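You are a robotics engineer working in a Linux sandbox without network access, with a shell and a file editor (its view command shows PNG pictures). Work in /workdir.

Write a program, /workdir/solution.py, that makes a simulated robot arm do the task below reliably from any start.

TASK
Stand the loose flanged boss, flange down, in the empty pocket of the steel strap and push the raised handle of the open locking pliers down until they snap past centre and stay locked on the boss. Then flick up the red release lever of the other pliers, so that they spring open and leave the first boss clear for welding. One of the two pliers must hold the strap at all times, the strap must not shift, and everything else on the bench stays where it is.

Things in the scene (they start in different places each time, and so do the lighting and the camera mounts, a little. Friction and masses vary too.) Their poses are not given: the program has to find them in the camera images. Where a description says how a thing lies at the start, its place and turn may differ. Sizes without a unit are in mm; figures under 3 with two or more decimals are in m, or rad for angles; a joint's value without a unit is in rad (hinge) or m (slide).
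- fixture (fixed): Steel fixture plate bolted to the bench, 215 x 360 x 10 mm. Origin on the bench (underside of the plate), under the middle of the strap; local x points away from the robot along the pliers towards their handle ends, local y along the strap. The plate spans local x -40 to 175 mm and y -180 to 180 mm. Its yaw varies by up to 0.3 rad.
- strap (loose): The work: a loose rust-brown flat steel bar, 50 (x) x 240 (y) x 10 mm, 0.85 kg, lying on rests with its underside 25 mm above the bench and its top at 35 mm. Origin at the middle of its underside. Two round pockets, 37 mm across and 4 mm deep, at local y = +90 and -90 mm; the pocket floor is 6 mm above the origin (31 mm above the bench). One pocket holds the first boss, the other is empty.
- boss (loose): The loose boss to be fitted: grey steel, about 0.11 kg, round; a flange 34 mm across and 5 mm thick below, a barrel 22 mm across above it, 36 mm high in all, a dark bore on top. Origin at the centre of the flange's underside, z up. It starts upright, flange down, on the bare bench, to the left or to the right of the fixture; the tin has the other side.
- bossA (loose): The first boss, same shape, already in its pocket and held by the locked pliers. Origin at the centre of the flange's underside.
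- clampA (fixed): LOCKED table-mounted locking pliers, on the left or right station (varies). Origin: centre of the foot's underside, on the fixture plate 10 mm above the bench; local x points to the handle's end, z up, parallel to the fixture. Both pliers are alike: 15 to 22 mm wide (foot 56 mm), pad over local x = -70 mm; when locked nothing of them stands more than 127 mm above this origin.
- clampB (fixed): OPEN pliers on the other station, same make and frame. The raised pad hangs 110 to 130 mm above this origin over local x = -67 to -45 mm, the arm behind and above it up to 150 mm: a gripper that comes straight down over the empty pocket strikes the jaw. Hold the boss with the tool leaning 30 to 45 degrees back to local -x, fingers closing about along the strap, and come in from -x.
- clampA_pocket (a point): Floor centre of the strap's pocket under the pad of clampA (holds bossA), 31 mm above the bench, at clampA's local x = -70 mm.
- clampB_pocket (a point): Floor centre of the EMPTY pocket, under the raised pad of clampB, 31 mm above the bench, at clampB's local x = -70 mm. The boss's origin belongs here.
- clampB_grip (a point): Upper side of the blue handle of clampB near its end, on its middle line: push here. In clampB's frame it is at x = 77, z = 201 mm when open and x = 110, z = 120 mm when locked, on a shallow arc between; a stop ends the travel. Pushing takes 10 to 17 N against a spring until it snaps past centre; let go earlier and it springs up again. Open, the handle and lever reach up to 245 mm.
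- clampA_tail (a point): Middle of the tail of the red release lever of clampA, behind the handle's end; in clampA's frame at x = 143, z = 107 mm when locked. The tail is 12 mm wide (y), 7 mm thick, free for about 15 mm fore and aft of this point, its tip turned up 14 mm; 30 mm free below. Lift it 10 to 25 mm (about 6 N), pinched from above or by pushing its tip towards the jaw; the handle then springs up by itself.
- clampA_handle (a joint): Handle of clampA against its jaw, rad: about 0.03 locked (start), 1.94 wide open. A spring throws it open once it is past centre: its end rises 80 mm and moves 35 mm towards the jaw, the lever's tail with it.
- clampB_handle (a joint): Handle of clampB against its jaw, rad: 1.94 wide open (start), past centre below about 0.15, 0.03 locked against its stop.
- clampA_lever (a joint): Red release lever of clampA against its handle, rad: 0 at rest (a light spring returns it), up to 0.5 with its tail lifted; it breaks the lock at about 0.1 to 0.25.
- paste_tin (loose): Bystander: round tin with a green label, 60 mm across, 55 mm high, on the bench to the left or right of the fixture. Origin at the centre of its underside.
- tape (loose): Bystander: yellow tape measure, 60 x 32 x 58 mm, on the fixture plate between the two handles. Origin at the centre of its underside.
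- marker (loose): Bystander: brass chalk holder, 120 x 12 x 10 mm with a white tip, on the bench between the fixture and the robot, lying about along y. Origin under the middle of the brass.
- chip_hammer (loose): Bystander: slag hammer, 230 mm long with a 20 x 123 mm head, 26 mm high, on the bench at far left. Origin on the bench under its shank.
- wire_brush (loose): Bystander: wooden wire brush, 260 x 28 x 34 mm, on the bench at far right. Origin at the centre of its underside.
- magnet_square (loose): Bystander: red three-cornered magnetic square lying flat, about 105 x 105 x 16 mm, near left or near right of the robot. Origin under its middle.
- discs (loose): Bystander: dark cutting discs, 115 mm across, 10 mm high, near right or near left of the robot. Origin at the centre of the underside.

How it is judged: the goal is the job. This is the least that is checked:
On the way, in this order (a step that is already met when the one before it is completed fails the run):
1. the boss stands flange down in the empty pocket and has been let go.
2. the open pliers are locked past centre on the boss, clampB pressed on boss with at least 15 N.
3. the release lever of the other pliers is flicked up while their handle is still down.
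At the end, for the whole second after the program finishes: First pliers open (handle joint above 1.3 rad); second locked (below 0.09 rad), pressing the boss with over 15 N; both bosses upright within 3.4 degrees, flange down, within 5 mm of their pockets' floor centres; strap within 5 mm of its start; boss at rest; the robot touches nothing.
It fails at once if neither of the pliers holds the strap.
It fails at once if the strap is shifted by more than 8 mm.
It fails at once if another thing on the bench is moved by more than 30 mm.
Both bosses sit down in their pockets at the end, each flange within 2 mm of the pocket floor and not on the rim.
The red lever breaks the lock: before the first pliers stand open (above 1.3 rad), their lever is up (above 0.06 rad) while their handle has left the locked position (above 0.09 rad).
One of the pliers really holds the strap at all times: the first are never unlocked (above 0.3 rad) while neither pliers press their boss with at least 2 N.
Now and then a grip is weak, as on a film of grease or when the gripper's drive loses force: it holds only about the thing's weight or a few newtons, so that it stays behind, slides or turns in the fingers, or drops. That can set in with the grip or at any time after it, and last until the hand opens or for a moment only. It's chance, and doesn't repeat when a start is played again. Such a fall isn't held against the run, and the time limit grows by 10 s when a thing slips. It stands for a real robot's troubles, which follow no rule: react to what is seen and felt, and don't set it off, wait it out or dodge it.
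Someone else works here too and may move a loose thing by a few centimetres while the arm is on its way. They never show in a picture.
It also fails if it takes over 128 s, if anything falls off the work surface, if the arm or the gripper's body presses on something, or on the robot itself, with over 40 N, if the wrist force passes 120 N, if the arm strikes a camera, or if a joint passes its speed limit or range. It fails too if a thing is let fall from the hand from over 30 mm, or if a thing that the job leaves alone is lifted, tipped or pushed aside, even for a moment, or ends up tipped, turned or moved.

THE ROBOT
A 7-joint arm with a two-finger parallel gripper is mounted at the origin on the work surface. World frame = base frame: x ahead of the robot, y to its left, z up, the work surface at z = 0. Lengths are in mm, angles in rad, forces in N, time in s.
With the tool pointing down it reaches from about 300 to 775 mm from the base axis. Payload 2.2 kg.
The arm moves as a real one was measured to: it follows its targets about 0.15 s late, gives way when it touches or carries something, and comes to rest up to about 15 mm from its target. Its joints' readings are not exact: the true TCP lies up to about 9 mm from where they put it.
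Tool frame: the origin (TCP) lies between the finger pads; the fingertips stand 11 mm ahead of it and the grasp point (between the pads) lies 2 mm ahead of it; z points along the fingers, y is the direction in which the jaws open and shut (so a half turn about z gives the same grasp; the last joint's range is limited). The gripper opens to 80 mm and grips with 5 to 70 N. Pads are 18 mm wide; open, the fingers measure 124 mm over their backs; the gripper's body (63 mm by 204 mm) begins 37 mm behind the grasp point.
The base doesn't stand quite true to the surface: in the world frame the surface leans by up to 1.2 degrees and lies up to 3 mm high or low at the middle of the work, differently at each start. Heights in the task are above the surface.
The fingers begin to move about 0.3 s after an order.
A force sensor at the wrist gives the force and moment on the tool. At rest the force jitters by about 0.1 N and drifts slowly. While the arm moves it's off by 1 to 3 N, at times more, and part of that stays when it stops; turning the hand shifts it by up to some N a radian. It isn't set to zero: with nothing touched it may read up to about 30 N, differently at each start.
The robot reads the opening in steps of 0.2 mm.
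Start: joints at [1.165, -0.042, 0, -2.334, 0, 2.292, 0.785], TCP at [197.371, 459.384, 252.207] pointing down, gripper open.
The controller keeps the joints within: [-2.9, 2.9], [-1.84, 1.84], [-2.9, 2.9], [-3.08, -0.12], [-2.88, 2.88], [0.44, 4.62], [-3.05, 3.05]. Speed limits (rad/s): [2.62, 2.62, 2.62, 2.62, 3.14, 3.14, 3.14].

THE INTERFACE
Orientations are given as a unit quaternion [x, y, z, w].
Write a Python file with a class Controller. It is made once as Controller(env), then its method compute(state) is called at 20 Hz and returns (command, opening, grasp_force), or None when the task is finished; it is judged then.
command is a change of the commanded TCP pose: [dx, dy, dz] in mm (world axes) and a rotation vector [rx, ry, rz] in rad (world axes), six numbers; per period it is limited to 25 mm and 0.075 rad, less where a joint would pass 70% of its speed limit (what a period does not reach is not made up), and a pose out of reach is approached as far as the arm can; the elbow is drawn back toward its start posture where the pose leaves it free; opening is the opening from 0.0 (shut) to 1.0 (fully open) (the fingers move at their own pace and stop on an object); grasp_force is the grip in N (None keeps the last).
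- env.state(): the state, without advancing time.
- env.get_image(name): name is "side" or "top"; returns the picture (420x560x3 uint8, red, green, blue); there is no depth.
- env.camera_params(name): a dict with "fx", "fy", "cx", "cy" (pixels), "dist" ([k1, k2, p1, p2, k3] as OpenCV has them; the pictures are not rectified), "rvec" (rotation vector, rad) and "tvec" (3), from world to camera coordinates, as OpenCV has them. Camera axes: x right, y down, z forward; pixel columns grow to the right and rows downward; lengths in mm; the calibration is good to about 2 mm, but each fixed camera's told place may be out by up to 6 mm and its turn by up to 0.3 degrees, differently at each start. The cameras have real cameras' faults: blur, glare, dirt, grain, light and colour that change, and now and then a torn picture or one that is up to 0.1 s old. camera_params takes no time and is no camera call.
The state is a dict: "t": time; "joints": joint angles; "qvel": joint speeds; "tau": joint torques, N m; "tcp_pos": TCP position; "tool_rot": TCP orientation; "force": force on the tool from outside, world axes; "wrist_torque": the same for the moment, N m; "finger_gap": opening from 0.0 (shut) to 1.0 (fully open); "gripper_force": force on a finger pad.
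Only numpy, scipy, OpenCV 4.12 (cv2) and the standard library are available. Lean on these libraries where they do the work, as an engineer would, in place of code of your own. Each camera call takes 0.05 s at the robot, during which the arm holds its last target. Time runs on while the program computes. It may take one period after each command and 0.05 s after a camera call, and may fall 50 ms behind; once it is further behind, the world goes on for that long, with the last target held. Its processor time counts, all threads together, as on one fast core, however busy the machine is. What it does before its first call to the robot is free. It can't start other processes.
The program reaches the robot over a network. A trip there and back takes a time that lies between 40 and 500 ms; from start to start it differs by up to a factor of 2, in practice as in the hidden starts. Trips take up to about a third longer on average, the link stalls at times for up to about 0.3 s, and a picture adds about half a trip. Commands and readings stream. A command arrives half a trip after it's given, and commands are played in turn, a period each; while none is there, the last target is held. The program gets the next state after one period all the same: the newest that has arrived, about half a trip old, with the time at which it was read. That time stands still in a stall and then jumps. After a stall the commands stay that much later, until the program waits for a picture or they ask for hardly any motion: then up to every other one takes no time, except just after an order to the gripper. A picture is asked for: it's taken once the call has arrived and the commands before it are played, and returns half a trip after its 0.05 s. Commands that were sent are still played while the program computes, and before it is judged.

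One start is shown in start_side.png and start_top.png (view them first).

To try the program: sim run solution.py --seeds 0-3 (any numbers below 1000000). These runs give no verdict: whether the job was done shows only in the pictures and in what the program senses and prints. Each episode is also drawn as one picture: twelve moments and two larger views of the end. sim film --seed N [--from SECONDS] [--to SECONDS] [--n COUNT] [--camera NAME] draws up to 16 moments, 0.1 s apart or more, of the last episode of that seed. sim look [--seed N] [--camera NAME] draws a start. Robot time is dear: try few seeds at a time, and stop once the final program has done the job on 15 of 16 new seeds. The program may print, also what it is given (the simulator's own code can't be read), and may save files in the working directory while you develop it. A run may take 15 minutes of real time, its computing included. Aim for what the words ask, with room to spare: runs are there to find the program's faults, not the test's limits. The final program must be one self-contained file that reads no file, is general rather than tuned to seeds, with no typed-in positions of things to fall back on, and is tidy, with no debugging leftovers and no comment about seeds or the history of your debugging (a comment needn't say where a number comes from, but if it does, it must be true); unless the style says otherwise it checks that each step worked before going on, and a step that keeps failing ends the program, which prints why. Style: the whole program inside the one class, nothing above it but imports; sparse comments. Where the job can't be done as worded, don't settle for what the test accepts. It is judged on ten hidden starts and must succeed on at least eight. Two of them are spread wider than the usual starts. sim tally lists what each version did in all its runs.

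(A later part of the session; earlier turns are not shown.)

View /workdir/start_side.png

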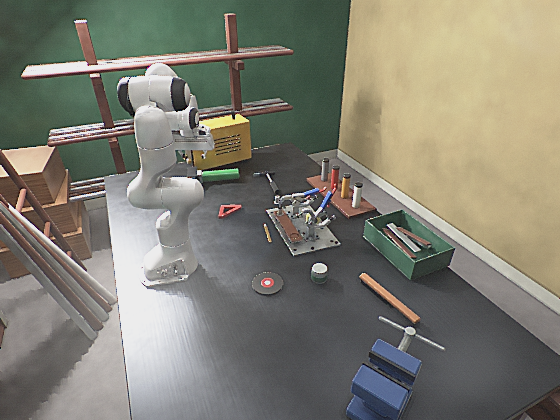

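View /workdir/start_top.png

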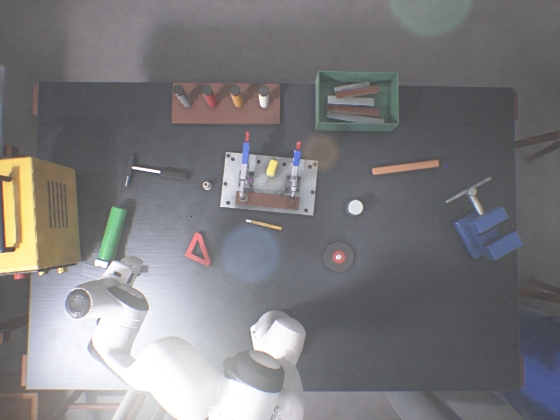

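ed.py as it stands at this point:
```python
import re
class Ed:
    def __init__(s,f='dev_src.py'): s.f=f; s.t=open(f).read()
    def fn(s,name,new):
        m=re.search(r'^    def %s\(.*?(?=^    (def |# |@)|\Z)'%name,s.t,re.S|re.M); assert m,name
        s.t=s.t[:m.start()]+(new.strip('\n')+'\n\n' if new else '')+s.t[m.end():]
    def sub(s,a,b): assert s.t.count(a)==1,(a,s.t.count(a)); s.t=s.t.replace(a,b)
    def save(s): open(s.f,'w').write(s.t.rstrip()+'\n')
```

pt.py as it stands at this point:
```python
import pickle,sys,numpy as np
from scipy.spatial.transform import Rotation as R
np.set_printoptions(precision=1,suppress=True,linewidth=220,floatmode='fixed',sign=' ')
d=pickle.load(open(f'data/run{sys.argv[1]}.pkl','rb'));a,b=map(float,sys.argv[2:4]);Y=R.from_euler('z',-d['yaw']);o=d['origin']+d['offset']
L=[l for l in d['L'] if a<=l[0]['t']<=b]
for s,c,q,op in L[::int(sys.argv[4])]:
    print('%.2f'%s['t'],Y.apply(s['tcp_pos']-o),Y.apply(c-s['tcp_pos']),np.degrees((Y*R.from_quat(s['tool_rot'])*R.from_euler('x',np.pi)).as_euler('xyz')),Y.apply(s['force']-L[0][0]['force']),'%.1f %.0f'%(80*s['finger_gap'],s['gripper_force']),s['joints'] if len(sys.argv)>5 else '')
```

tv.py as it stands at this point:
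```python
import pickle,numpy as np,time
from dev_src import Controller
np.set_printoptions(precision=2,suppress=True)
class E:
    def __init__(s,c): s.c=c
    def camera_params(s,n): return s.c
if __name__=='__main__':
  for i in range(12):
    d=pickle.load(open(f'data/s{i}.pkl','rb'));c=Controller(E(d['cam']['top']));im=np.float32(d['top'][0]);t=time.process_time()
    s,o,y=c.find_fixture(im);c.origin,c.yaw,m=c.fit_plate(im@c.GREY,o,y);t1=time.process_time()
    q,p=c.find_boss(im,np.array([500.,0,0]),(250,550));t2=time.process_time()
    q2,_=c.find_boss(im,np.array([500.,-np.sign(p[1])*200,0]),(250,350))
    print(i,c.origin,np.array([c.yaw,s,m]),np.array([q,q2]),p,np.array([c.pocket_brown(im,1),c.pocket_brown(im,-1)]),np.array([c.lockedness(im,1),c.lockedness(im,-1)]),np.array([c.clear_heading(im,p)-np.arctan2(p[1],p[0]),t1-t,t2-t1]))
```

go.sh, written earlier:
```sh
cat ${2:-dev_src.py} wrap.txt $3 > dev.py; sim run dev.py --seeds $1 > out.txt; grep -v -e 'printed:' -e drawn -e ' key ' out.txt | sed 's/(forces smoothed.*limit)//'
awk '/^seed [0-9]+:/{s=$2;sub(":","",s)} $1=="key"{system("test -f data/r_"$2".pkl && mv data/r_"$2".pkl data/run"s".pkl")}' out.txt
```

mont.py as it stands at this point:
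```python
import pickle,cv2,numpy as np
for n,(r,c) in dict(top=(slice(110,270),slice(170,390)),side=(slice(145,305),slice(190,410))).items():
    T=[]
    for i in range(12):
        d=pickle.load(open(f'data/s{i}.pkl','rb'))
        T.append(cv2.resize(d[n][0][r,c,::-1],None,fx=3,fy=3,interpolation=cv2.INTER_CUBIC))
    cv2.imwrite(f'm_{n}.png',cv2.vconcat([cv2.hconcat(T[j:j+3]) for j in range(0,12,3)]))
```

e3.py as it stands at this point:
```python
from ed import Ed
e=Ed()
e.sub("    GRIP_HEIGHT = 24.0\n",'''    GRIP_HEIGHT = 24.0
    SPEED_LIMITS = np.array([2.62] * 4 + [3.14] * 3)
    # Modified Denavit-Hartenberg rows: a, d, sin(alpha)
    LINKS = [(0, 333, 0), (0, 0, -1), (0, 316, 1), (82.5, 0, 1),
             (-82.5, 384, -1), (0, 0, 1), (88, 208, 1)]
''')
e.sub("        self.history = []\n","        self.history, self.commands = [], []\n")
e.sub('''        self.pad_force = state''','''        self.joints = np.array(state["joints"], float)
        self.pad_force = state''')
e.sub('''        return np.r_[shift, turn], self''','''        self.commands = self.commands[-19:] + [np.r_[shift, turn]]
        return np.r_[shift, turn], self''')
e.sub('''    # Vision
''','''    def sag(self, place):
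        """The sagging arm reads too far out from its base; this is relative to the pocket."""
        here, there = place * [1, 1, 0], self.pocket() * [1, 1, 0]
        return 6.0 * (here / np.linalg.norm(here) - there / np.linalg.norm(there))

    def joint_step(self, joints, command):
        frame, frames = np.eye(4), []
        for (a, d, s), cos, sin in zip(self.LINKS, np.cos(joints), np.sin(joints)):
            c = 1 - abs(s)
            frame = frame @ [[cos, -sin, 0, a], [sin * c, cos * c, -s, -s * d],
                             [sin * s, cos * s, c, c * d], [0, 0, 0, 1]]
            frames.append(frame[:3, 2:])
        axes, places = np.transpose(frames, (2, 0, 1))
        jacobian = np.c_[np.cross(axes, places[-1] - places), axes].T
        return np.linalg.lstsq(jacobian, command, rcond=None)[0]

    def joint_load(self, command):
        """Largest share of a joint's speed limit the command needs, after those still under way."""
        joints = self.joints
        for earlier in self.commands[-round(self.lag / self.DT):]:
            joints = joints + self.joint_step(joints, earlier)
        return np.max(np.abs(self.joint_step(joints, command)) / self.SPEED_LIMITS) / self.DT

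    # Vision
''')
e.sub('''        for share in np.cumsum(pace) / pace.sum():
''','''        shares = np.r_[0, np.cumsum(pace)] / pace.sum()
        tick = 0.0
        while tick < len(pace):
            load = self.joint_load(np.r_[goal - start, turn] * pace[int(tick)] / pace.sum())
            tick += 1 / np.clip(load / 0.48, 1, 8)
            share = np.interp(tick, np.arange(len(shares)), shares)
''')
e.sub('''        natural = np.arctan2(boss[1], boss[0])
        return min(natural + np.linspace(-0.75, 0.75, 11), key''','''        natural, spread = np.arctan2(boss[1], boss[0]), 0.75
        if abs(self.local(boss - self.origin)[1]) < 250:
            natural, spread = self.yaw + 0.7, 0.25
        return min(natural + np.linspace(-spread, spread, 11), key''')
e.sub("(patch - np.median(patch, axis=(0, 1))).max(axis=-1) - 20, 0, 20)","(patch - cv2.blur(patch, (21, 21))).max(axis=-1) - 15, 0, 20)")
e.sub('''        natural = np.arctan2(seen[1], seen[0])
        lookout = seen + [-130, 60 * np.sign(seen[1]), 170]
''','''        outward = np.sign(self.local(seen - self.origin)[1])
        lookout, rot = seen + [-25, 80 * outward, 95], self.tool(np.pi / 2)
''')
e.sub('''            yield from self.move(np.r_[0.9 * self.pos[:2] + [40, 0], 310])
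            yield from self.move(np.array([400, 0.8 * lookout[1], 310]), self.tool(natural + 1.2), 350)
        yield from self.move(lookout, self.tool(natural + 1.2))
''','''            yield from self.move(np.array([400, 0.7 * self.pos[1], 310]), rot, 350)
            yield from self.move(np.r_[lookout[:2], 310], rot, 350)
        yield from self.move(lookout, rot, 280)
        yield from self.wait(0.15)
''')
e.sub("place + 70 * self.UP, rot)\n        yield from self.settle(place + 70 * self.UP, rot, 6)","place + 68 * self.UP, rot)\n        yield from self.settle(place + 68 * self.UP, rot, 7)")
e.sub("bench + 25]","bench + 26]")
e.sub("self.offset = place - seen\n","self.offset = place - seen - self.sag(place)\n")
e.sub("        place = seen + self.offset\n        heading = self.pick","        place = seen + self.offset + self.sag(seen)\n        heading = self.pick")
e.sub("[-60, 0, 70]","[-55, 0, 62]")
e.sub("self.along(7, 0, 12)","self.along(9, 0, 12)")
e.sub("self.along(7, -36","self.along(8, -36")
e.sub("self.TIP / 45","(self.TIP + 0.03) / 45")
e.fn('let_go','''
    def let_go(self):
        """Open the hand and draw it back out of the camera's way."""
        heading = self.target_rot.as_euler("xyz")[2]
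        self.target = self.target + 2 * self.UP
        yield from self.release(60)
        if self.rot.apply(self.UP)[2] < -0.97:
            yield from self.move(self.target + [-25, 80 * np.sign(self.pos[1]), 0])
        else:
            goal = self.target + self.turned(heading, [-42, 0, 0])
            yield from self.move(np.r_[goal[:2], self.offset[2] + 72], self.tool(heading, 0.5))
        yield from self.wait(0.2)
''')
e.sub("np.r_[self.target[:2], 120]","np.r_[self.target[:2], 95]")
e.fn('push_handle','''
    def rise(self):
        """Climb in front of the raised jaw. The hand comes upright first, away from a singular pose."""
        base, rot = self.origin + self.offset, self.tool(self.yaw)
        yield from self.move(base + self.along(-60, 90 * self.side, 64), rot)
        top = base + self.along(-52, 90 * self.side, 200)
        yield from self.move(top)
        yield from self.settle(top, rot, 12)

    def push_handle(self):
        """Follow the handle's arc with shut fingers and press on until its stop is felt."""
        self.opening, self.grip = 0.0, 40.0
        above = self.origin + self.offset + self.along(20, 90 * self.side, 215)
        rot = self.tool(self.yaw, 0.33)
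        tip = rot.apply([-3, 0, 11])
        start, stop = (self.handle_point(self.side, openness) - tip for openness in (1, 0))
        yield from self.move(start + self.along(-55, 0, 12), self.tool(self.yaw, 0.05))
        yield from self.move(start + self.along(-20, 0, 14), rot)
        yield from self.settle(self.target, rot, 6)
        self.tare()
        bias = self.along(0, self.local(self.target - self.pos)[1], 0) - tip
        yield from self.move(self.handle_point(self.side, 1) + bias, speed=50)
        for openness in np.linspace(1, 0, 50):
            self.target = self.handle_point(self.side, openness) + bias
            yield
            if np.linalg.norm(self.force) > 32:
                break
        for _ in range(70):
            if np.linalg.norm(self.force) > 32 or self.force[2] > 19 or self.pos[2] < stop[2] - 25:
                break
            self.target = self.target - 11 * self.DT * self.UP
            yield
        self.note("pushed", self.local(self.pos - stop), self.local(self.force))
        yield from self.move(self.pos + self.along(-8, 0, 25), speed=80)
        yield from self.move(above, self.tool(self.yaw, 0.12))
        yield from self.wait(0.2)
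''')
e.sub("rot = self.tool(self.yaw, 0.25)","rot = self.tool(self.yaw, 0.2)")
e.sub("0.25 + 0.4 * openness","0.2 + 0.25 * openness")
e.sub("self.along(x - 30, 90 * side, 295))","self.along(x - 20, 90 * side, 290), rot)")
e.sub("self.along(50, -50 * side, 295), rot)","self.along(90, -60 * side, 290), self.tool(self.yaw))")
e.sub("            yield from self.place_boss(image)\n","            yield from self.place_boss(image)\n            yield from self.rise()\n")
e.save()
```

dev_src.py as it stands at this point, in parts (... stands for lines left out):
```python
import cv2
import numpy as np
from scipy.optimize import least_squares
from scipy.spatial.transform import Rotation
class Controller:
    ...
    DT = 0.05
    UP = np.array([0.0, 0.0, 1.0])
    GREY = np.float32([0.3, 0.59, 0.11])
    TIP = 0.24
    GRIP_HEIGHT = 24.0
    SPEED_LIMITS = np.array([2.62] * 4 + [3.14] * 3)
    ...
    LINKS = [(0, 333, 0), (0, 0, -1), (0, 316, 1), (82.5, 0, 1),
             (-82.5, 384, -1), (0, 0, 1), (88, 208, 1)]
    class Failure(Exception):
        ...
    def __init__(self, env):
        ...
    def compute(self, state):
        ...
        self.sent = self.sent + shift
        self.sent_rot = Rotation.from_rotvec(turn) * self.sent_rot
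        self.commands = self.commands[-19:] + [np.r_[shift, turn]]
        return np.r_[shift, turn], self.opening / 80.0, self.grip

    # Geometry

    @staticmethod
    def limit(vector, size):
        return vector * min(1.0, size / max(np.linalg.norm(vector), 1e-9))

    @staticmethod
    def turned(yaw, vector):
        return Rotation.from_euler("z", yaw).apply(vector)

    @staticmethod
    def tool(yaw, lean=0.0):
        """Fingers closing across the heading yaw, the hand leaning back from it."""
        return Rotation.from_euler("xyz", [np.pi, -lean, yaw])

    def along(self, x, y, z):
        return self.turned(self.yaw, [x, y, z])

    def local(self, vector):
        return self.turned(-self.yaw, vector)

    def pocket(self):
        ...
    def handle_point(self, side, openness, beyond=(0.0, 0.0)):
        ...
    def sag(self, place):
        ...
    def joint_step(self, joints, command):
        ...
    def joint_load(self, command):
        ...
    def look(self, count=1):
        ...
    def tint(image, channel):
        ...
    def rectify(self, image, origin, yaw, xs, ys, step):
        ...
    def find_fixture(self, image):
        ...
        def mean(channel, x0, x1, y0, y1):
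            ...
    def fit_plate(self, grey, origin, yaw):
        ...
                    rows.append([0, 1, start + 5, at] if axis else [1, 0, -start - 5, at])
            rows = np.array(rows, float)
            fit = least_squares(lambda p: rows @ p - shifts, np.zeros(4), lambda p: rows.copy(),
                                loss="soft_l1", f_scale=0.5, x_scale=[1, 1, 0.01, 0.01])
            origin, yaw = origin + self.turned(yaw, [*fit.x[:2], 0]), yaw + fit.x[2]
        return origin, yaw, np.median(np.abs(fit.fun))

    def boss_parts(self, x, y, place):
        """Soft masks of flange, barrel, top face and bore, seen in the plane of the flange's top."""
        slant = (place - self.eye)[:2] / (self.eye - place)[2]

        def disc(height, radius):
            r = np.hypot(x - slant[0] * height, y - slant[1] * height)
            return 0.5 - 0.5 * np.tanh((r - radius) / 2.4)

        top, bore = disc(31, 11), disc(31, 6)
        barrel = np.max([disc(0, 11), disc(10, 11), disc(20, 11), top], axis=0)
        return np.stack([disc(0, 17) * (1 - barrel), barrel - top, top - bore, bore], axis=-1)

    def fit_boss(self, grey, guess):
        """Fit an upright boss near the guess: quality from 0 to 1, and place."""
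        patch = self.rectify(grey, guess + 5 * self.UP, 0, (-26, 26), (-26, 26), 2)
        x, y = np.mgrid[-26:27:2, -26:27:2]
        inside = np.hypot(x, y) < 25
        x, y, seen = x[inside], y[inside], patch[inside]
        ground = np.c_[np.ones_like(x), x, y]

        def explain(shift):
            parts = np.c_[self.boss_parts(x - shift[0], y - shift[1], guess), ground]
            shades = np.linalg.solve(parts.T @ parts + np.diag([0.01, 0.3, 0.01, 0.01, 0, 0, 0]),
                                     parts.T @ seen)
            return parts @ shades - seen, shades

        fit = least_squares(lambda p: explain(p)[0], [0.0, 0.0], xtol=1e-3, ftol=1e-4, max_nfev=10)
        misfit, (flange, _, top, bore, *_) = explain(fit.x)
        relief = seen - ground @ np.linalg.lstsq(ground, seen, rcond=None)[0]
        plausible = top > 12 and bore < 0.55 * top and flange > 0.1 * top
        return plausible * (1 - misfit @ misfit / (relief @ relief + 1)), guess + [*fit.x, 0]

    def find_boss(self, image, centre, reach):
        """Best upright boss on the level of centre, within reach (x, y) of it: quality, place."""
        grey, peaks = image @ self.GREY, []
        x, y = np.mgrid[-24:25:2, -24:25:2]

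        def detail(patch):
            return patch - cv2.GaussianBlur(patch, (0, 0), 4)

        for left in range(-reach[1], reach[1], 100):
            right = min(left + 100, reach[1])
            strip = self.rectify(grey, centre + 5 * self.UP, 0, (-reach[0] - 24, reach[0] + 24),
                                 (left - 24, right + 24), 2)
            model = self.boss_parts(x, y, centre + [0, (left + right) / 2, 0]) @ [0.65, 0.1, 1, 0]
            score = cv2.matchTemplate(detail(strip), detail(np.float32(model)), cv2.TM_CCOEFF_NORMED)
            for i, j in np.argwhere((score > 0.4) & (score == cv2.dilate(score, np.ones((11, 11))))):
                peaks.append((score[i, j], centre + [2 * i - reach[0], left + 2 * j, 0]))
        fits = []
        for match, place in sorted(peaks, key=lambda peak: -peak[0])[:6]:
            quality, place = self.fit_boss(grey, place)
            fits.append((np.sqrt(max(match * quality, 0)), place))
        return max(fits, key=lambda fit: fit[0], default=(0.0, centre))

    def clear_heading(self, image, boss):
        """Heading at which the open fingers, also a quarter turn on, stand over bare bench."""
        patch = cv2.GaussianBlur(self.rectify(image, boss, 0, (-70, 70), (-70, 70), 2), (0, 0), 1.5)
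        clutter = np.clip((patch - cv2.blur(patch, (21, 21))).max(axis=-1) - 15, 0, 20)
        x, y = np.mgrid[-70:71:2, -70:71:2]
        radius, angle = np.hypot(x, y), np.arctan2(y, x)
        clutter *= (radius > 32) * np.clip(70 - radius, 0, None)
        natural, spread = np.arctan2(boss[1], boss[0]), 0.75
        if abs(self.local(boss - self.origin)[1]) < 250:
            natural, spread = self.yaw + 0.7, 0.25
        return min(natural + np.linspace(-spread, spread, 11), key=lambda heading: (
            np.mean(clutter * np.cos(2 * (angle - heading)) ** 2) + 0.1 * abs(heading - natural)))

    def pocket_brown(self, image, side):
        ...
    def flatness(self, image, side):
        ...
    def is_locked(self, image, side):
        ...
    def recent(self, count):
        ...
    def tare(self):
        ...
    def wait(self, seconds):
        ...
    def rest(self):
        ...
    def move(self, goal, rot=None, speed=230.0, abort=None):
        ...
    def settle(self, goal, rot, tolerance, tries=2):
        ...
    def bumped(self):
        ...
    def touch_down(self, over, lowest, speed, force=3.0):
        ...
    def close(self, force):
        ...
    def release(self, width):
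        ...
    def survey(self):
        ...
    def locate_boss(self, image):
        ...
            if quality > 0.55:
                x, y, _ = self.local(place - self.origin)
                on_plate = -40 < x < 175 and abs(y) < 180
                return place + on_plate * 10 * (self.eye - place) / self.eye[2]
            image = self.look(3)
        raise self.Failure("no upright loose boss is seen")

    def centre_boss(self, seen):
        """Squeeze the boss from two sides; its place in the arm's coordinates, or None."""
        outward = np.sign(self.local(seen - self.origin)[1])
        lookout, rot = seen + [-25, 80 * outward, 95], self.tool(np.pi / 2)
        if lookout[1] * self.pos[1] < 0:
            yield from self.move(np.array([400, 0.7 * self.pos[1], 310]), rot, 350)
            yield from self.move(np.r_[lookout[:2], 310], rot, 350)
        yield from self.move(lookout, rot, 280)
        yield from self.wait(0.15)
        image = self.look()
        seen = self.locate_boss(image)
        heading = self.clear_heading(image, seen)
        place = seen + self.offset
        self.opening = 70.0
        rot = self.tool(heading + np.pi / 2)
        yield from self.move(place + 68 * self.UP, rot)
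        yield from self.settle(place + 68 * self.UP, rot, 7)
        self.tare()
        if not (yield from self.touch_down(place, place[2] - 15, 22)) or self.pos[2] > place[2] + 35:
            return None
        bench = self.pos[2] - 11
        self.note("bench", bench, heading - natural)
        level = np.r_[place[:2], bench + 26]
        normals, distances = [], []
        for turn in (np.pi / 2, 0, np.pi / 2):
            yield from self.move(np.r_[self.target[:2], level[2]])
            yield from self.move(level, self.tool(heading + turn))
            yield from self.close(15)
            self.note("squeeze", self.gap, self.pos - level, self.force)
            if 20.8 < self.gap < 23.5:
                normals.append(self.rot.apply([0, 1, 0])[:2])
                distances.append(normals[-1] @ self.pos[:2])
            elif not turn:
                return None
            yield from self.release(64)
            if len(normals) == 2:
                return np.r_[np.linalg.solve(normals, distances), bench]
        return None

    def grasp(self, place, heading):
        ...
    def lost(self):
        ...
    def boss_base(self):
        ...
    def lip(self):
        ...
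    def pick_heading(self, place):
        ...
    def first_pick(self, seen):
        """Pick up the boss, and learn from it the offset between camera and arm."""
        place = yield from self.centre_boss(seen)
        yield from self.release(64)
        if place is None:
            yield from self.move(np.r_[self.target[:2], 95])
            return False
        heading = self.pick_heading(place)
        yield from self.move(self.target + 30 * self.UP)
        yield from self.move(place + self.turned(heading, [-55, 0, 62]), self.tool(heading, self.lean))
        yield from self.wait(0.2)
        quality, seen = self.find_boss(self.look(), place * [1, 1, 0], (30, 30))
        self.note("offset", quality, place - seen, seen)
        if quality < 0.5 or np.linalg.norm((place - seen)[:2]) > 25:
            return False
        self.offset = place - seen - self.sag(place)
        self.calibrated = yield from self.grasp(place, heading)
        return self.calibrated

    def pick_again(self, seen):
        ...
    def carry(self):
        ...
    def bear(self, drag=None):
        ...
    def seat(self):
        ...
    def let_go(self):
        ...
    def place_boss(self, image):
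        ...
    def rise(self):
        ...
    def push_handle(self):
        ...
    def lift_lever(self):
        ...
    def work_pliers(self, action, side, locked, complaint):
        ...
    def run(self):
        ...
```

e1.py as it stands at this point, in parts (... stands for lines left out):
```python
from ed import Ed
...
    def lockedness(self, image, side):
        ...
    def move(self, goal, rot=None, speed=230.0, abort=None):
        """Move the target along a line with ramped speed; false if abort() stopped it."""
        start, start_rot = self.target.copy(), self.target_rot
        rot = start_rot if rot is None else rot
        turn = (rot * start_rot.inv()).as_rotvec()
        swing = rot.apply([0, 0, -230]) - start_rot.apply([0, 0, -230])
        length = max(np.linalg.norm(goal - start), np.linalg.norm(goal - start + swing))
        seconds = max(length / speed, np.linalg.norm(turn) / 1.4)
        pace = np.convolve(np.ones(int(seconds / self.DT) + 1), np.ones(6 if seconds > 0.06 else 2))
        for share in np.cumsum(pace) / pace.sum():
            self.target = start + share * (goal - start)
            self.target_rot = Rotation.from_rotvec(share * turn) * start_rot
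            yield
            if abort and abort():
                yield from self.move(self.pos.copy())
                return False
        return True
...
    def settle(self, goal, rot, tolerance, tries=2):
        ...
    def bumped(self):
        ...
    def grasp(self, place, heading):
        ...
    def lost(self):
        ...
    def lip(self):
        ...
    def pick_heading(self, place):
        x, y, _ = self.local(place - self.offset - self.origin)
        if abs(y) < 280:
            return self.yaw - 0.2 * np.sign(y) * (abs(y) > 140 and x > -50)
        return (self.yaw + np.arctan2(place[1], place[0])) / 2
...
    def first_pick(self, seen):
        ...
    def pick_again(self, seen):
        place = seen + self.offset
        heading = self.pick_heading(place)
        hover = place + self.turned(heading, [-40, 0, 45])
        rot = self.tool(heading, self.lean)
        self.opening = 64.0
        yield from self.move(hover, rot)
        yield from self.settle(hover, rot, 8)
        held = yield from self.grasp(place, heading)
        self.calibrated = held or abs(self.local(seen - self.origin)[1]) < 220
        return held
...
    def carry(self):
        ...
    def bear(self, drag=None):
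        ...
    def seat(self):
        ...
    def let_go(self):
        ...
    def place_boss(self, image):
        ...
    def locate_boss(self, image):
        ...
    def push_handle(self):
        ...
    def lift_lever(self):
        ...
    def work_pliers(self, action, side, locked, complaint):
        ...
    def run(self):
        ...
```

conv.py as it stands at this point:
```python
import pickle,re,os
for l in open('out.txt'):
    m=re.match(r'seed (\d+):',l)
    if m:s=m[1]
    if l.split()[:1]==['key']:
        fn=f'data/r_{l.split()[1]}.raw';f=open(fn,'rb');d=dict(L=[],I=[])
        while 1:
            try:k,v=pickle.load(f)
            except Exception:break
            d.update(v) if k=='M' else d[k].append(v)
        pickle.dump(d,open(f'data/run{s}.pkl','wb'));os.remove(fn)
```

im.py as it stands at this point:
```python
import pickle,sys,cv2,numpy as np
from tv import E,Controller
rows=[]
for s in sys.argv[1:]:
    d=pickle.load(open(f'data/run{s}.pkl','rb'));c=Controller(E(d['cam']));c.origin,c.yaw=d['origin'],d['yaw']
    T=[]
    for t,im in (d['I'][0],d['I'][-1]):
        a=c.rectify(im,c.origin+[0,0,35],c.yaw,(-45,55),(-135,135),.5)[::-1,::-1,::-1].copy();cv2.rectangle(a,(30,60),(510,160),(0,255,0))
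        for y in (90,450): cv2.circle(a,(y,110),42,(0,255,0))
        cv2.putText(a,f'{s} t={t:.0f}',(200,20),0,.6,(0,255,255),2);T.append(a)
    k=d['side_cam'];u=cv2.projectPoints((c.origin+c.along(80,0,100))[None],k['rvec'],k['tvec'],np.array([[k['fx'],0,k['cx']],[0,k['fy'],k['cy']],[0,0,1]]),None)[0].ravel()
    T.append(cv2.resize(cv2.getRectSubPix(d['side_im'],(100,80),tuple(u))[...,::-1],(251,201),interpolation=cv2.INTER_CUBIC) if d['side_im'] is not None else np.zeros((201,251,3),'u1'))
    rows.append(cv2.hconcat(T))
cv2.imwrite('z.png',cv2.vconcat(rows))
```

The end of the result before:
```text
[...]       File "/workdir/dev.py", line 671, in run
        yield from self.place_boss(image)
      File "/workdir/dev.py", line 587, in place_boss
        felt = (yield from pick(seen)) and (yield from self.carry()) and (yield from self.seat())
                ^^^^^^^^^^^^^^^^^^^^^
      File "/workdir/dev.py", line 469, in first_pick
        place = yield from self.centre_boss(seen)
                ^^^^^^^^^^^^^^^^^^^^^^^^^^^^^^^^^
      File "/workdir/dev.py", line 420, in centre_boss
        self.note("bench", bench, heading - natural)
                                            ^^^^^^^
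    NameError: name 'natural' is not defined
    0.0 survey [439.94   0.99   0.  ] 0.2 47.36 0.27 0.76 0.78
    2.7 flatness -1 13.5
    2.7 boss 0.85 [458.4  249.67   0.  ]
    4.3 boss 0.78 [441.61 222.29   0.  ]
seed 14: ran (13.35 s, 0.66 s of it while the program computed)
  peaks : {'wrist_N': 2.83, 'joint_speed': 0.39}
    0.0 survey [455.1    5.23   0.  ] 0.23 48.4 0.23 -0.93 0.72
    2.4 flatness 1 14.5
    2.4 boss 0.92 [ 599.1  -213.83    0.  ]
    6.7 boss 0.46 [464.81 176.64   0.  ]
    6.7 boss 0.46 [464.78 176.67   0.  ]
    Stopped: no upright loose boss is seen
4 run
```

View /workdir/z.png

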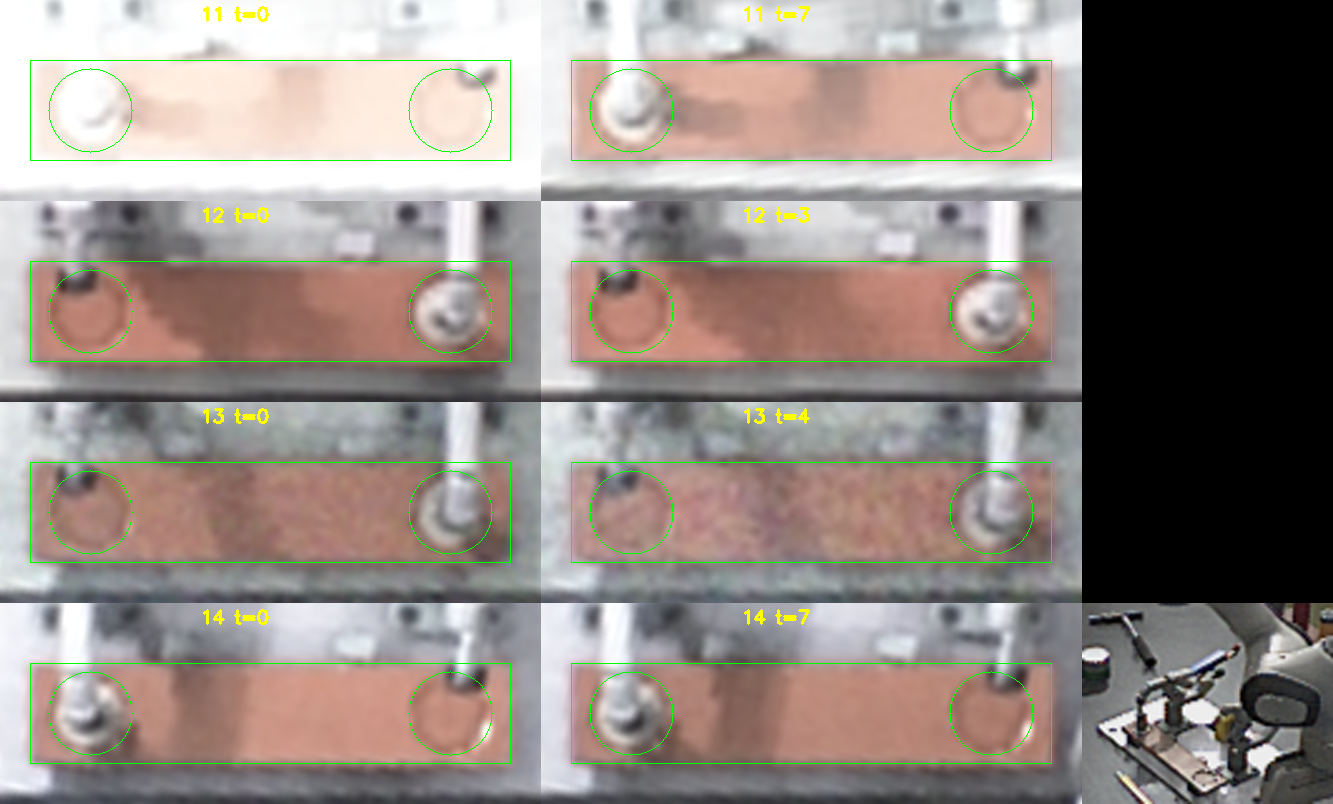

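```bash
cd /workdir; python3 -c "
import pickle,numpy as np,cv2
for i in range(12):
  d=pickle.load(open(f'data/s{i}.pkl','rb'))
  for n in('top','side'):
    g=np.float32(d[n]).mean(-1);m=np.median(g,0)
    for k in range(3):
      s=np.array([cv2.phaseCorrelate(g[k,r:r+30],m[r:r+30])[0] for r in range(0,420,30)])
      if abs(s).max()>.4:print(i,n,k,s.round(1).T)
"
cat > e4.py <<'E'
from ed import Ed
e=Ed()
a=e.t.index("        outward = np.sign");b=e.t.index("        image = self.look()\n        seen = self.locate_boss(image)")
e.t=e.t[:a]+'''        if seen[1] * self.pos[1] < 0:
            heading = self.pick_heading(seen)
            above = seen + self.turned(heading, [-55, 0, 310])
            yield from self.move(np.array([400, 0.7 * self.pos[1], 310]), self.tool(0.5), 350)
            yield from self.move(above, self.tool(heading), 350)
            yield from self.move(above - 180 * self.UP, speed=350)
        yield from self.stand_off(seen + self.offset)
'''+e.t[b:]
e.sub('''    def centre_boss(''','''    def stand_off(self, place):
        """Wait close behind the boss, leaning back so that the camera sees it."""
        heading = self.pick_heading(place)
        self.opening = 70.0
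        yield from self.move(place + self.turned(heading, [-60, 0, 72]), self.tool(heading, self.lean))
        yield from self.wait(0.2)

    def centre_boss(''')
e.sub("        self.opening = 70.0\n        rot = self.tool(heading + np.pi / 2)","        rot = self.tool(heading + np.pi / 2)")
e.sub("heading - natural)\n        level","heading - self.yaw)\n        level")
e.sub('''        yield from self.move(place + self.turned(heading, [-55, 0, 62]), self.tool(heading, self.lean))
        yield from self.wait(0.2)
''','''        yield from self.stand_off(place)
''')
e.sub('''            yield from self.move(np.r_[self.target[:2], 95])
''','''            yield from self.move(np.r_[self.target[:2], 75])
''')
e.sub('''            yield from self.move(self.target + [-25, 80 * np.sign(self.pos[1]), 0])
''','''            yield from self.stand_off(self.target * [1, 1, 0])
''')
e.sub('''        hover = place + self.turned(heading, [-40, 0, 45])
''','''        hover = place + self.turned(heading, [-40, 0, max(40, 66 - seen[2])])
''')
e.sub('''            return self.yaw - 0.2 * np.sign(y) * (abs(y) > 140 and x > -50)
''','''            inward = np.interp(abs(y), [200, 245], [0.55, 0.2]) * (abs(y) > 140 and x > -50)
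            return self.yaw - np.sign(y) * inward
''')
# interpolate heading and lean separately
e.sub('''        start, start_rot = self.target.copy(), self.target_rot
        rot = start_rot if rot is None else rot
        turn = (rot * start_rot.inv()).as_rotvec()
        swing = rot.apply([0, 0, -230]) - start_rot.apply([0, 0, -230])
''','''        start, rot = self.target.copy(), self.target_rot if rot is None else rot
        angles = self.angles(self.target_rot)
        turn = self.angles(rot) - angles
        swing = rot.apply([0, 0, -230]) - self.target_rot.apply([0, 0, -230])
''')
a=e.t.index("        tick = 0.0\n");b=e.t.index("            yield\n            if abort")
e.t=e.t[:a]+'''
        def pose(tick):
            share = np.interp(tick, np.arange(len(shares)), shares)
            return start + share * (goal - start), Rotation.from_euler("xyz", angles + share * turn)

        tick = 0.0
        while tick < len(pace):
            ahead, ahead_rot = pose(tick + 1)
            command = np.r_[ahead - self.target, (ahead_rot * self.target_rot.inv()).as_rotvec()]
            tick += 1 / np.clip(self.joint_load(command) / 0.5, 1, 8)
            self.target, self.target_rot = pose(tick)
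'''+e.t[b:]
e.sub('''    def along(self''','''    @staticmethod
    def angles(rot):
        """Roll, pitch and heading, continuous over the poses in use."""
        lowest = np.array([0, -np.pi, -2.4])
        return (rot.as_euler("xyz") - lowest) % (2 * np.pi) + lowest

    def along(self''')
e.sub('self.target_rot.as_euler("xyz")[2]','self.angles(self.target_rot)[2]')
e.save()
E
python3 e4.py; bash go.sh 14
```

```text
seed 14: ran (79.38 s, 0.49 s of it while the program computed)
  peaks : {'wrist_N': 27.47, 'joint_speed': 0.5}
    0.0 survey [455.1    5.17   0.  ] 0.23 48.52 0.2 -0.91 0.59
    1.8 flatness 1 14.5
    1.8 boss 0.92 [ 599.12 -213.82    0.  ]
    6.8 boss 0.87 [ 599.31 -213.63    0.  ]
    13.0 bench 8.14 0.45
    14.9 squeeze 21.45 [ 4.08 -1.77 -5.98] [0.26 0.07 0.06]
    18.8 squeeze 21.45 [ 2.44 -1.33 -3.09] [ 0.72 -0.21  1.51]
    21.6 offset 0.86 [ 8.02 -7.7   8.14] [ 594.51 -206.61    0.  ]
    26.3 grasp 20.88 59.58 [-0.12 -1.48  0.55] [ 0.13  0.23 -0.04]
    33.4 strap top 6.06
    38.8 landed [-7.65  0.6   0.6 ]
    42.8 wall [-15.92   0.47   0.09] [2.87 0.82 5.04]
    45.7 level [1.   1.54 0.23] [-0.03  0.01  1.  ] [ 1.09 -0.82  3.1 ] 20.88 59.59
    47.4 on strap 0.75 -2.26 -88.72
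    47.4 placed True [-2.26  1.28  2.  ]
    59.3 pushed [-5.04  2.27 -0.29] [-9.1   3.24 19.11]
    61.3 flatness -1 14.5
    69.7 pinch 11.77 [-1.11  0.67  1.02] [-0.02  0.01  0.26]
    76.0 flatness 1 -61.5
1 run
```

```bash
cd /workdir; cat > ia.py <<'E'
import pickle,sys,cv2,numpy as np
T=[]
for s in sys.argv[1:]:
  for t,im in pickle.load(open(f'data/run{s}.pkl','rb'))['I']:
    a=cv2.resize(im[100:270,160:400,::-1],None,fx=2,fy=2,interpolation=cv2.INTER_CUBIC);cv2.putText(a,f'{s} t={t:.0f}',(10,20),0,.6,(0,255,255),2);T.append(a)
while len(T)%3:T.append(T[0]*0)
cv2.imwrite('z.png',cv2.vconcat([cv2.hconcat(T[j:j+3]) for j in range(0,len(T),3)]))
E
python3 ia.py 14; python3 pt.py 14 53 60 8;python3 pt.py 14 69.5 75 8
```

View /workdir/z.png

```text
53.00 [ 99.6 -90.9 234.7] [ 26.6   0.9   1.6] [-0.1 -6.7  0.6] [ 0.0  0.0  0.0] 0.4 0 
53.42 [125.3 -90.7 234.9] [ 1.0  0.7  1.5] [  0.1 -17.6  -0.4] [ 0.2  0.2 -2.1] 0.4 0 
53.82 [126.1 -90.5 234.9] [ 5.2  0.7 -2.1] [  0.2 -17.9  -0.4] [ 0.6  0.3 -2.0] 0.4 0 
54.22 [126.2 -90.5 234.5] [ 19.1   1.2 -11.4] [  0.2 -17.9  -0.4] [ 0.2  0.2 -1.8] 0.4 0 
54.62 [131.7 -87.5 228.4] [ 20.1  -1.8 -13.4] [  0.0 -18.1  -0.1] [-0.1  0.5 -1.5] 0.4 0 
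54.89 [138.5 -87.5 224.3] [ 21.3  -1.8 -21.5] [  0.1 -18.2   0.1] [-3.7  0.7  2.2] 0.4 3 
55.38 [146.1 -87.6 218.1] [ 20.2  -1.8 -27.9] [  0.1 -18.3   0.3] [-3.1  0.9  3.9] 0.4 3 
55.77 [152.1 -87.7 206.2] [ 19.5  -1.7 -29.3] [  0.2 -18.2   0.3] [-2.8  0.7  2.5] 0.4 3 
56.21 [157.8 -87.9 188.9] [ 17.8  -1.4 -25.9] [  0.4 -17.8   0.2] [-6.5  1.1  4.9] 0.4 5 
56.61 [159.7 -87.9 183.4] [ 18.7  -1.4 -34.7] [  0.3 -17.8   0.2] [-7.8  0.6  8.1] 0.4 6 
57.01 [165.3 -88.0 166.5] [ 14.0  -1.3 -27.3] [  0.4 -17.9   0.1] [-1.9 -0.5  1.9] 0.4 2 
57.36 [173.2 -87.3 146.2] [  6.0  -2.0 -11.5] [  0.5 -18.2   0.1] [ 0.7  0.1 -2.2] 0.4 0 
57.73 [174.1 -87.7 142.6] [  5.2  -1.6 -12.3] [  0.5 -18.2  -0.0] [-4.5  1.5  4.5] 0.4 3 
58.21 [174.0 -87.7 142.3] [  5.3  -1.6 -16.3] [  0.5 -18.2  -0.0] [-3.8  1.8  6.9] 0.4 5 
58.61 [174.1 -87.7 141.9] [  5.2  -1.6 -20.3] [  0.5 -18.2  -0.0] [-5.9  2.4 11.0] 0.4 7 
59.01 [174.2 -87.7 141.4] [  5.1  -1.6 -24.3] [  0.5 -18.3  -0.0] [-7.5  3.0 14.6] 0.4 9 
59.41 [174.2 -87.7 141.0] [  4.1  -1.5 -22.9] [  0.5 -18.3  -0.0] [-9.0  3.4 18.3] 0.4 11 
59.73 [174.3 -87.7 140.7] [-2.9 -0.7  5.1] [  0.4 -18.5  -0.0] [-9.6  3.7 21.2] 0.4 12 
69.53 [ 211.9   90.1  119.1] [ 5.1  0.6 -0.4] [ -0.0 -11.4   0.2] [ 0.0  0.0  0.0] 11.8 25 
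69.89 [ 211.9   90.7  119.0] [ 5.1  0.0  7.0] [ -0.1 -11.4   0.3] [ 0.0 -4.8 -1.0] 11.8 25 
70.29 [ 212.0   90.8  119.1] [ 4.4 -0.0 18.6] [ -0.1 -11.4   0.3] [-2.0 -4.8 -1.1] 11.8 25 
70.71 [ 212.2   90.8  120.0] [ 2.9 -0.0 29.2] [ -0.1 -11.5   0.3] [-7.3 -4.8 -5.7] 11.8 25 
71.12 [ 211.7   90.8  123.9] [ 1.4 -0.1 36.7] [ -0.1 -11.8   0.3] [ -5.9  -4.7 -10.8] 11.8 25 
71.50 [ 209.3   91.0  135.1] [ 1.0 -0.2 36.7] [ -0.2 -13.0   0.3] [ -5.7  -4.4 -11.5] 11.8 25 
71.91 [ 206.1   91.1  145.3] [ 0.7 -0.4 37.5] [ -0.2 -14.2   0.4] [ -7.2  -4.3 -11.7] 11.8 25 
72.28 [ 203.2   91.3  171.0] [-0.5 -0.6 22.6] [ -0.3 -16.2   0.4] [-11.6  -4.4   3.6] 11.8 25 
72.67 [ 200.5   91.5  181.2] [-2.8 -0.8 22.9] [ -0.3 -17.8   0.3] [-8.9 -4.1  0.1] 11.8 25 
73.12 [ 198.9   91.6  186.9] [-6.8 -0.9 27.5] [ -0.3 -19.2   0.3] [-6.7 -4.1 -3.4] 11.8 25 
73.46 [ 196.2   91.7  198.2] [-4.1 -1.0 16.2] [ -0.3 -20.7   0.2] [-5.0 -3.6 -3.1] 11.8 25 
73.91 [ 192.9   91.8  209.3] [-0.7 -1.1  5.1] [ -0.3 -22.3   0.1] [-3.5 -4.0 -1.8] 11.8 25 
74.30 [ 193.5   90.3  212.0] [-9.2  0.2 31.8] [ -0.3 -22.9  -0.1] [-0.9 -5.1 -0.5] 43.1 0 
74.71 [ 193.7   90.2  213.6] [-21.6  -0.2  76.4] [ -0.3 -23.0  -0.1] [-1.2 -5.1 -1.5] 60.0 0
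```

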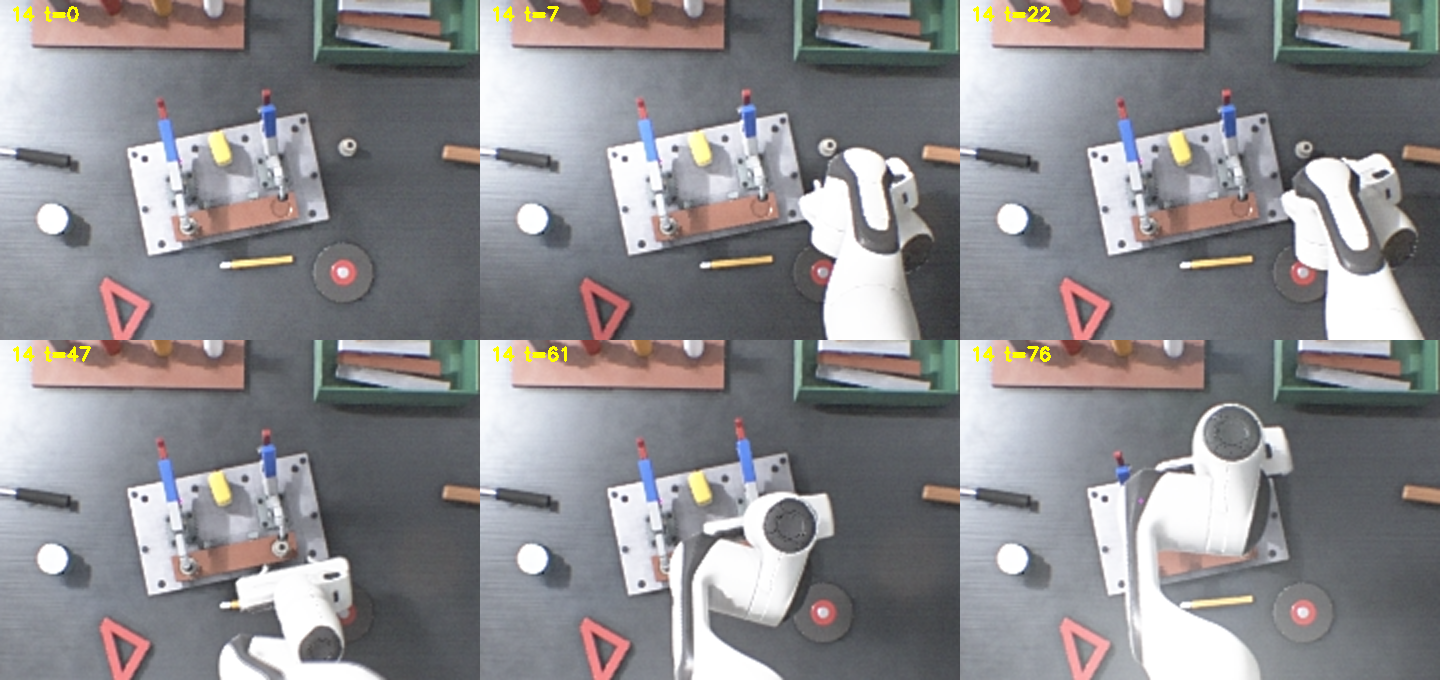

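```bash
cd /workdir; cat > e5.py <<'E'
from ed import Ed
e=Ed()
e.sub("def boss_parts(self, x, y, place):","def boss_parts(self, x, y, place, tilt=(0, 0)):")
e.sub("/ (self.eye - place)[2]\n","/ (self.eye - place)[2] + tilt\n")
e.sub('''    def fit_boss(self, grey, guess):
        """Fit an upright boss near the guess: quality from 0 to 1, and place."""''','''    def fit_boss(self, grey, guess, stiffness=1e4):
        """Fit a standing boss near the guess: quality from 0 to 1, place, tilt (held by stiffness)."""''')
e.sub("def explain(shift):","def explain(p):")
e.sub("x - shift[0], y - shift[1], guess)","x - p[0], y - p[1], guess, p[2:] / 31)")
e.sub("fit = least_squares(lambda p: explain(p)[0], [0.0, 0.0], xtol=1e-3, ftol=1e-4, max_nfev=10)","fit = least_squares(lambda p: np.r_[explain(p)[0], stiffness * p[2:]], np.zeros(4),\n                            xtol=1e-3, ftol=1e-4, max_nfev=10)")
e.sub("        return plausible * (1 - misfit @ misfit / (relief @ relief + 1)), guess + [*fit.x, 0]","        quality = plausible * (1 - misfit @ misfit / (relief @ relief + 1))\n        return quality, guess + [*fit.x[:2], 0], fit.x[2:] / 31")
e.sub("quality, place = self.fit_boss(","quality, place, _ = self.fit_boss(")
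e.save()
E
python3 e5.py; cat > ev.py <<'E'
from tv import *
import sys,cv2
def shift(c,a,b):
    out=[]
    f=lambda im,xs,ys:c.rectify(c.tint(np.float32(im),0)/(np.float32(im).mean(-1)+20),c.origin+[0,0,35],c.yaw,xs,ys,.5)
    def edge(p):
        g=np.maximum(-np.gradient(p),0);g=np.maximum(g-.3*g.max(),0);return (g*np.arange(len(g))).sum()/g.sum()*.5
    for y in(58*c.side,-58*c.side): out.append(np.diff([edge(f(im,(10,36),(y-10,y+10)).mean(1)) for im in(a,b)])[0])
    return np.array(out)
for s in sys.argv[1:]:
    d=pickle.load(open(f'data/run{s}.pkl','rb'));c=Controller(E(d['cam']));c.origin,c.yaw,c.side=d['origin'],d['yaw'],d['side']
    for t,im in d['I']:
        im=np.float32(im);q,p=c.find_boss(im,c.pocket(),(20,20))
        if q>.5:
            o=[]
            for g in(im@c.GREY,im[...,2].copy(),im[...,1:].mean(-1)):
                q,p2,tl=c.fit_boss(g,p,0);o+=[round(q,2),c.local(p2-c.pocket())[:2],c.local([*tl,0])[:2]]
            print(s,round(t),*o,'strap',shift(c,d['I'][1][1],im))
E
python3 ev.py 2 3 8 10 14
```

```text
2 42 0.78 [-10.54   2.03] [ 0.04 -0.1 ] 0.85 [-10.15   1.55] [ 0.02 -0.09] 0.84 [-10.23   1.87] [ 0.03 -0.1 ] strap [-6.64 -2.17]
2 54 0.46 [-8.69 -1.86] [-0.04  0.02] 0.47 [-8.56 -1.55] [-0.04  0.01] 0.48 [-8.59 -1.61] [-0.04  0.02] strap [-7.05 -4.7 ]
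3 44 0.81 [-5.29 -1.65] [-0.04 -0.02] 0.86 [-5.56 -1.8 ] [-0.04 -0.01] 0.85 [-5.48 -1.7 ] [-0.04 -0.02] strap [-3.17 -0.59]
8 51 0.81 [-2.    1.91] [ 0.02 -0.05] 0.84 [-2.05  1.87] [ 0.03 -0.05] 0.84 [-2.03  1.85] [ 0.03 -0.05] strap [0.27 0.26]
10 45 0.81 [-1.05 -0.01] [-0.  0.] 0.88 [-1.52  0.11] [ 0.01 -0.  ] 0.87 [-1.36  0.12] [ 0.01 -0.  ] strap [-3.47 -2.31]
14 47 0.79 [-3.22  5.67] [ 0.04 -0.17] 0.83 [-3.15  4.35] [ 0.04 -0.13] 0.83 [-3.14  4.58] [ 0.04 -0.14] strap [-0.06  0.28]
```

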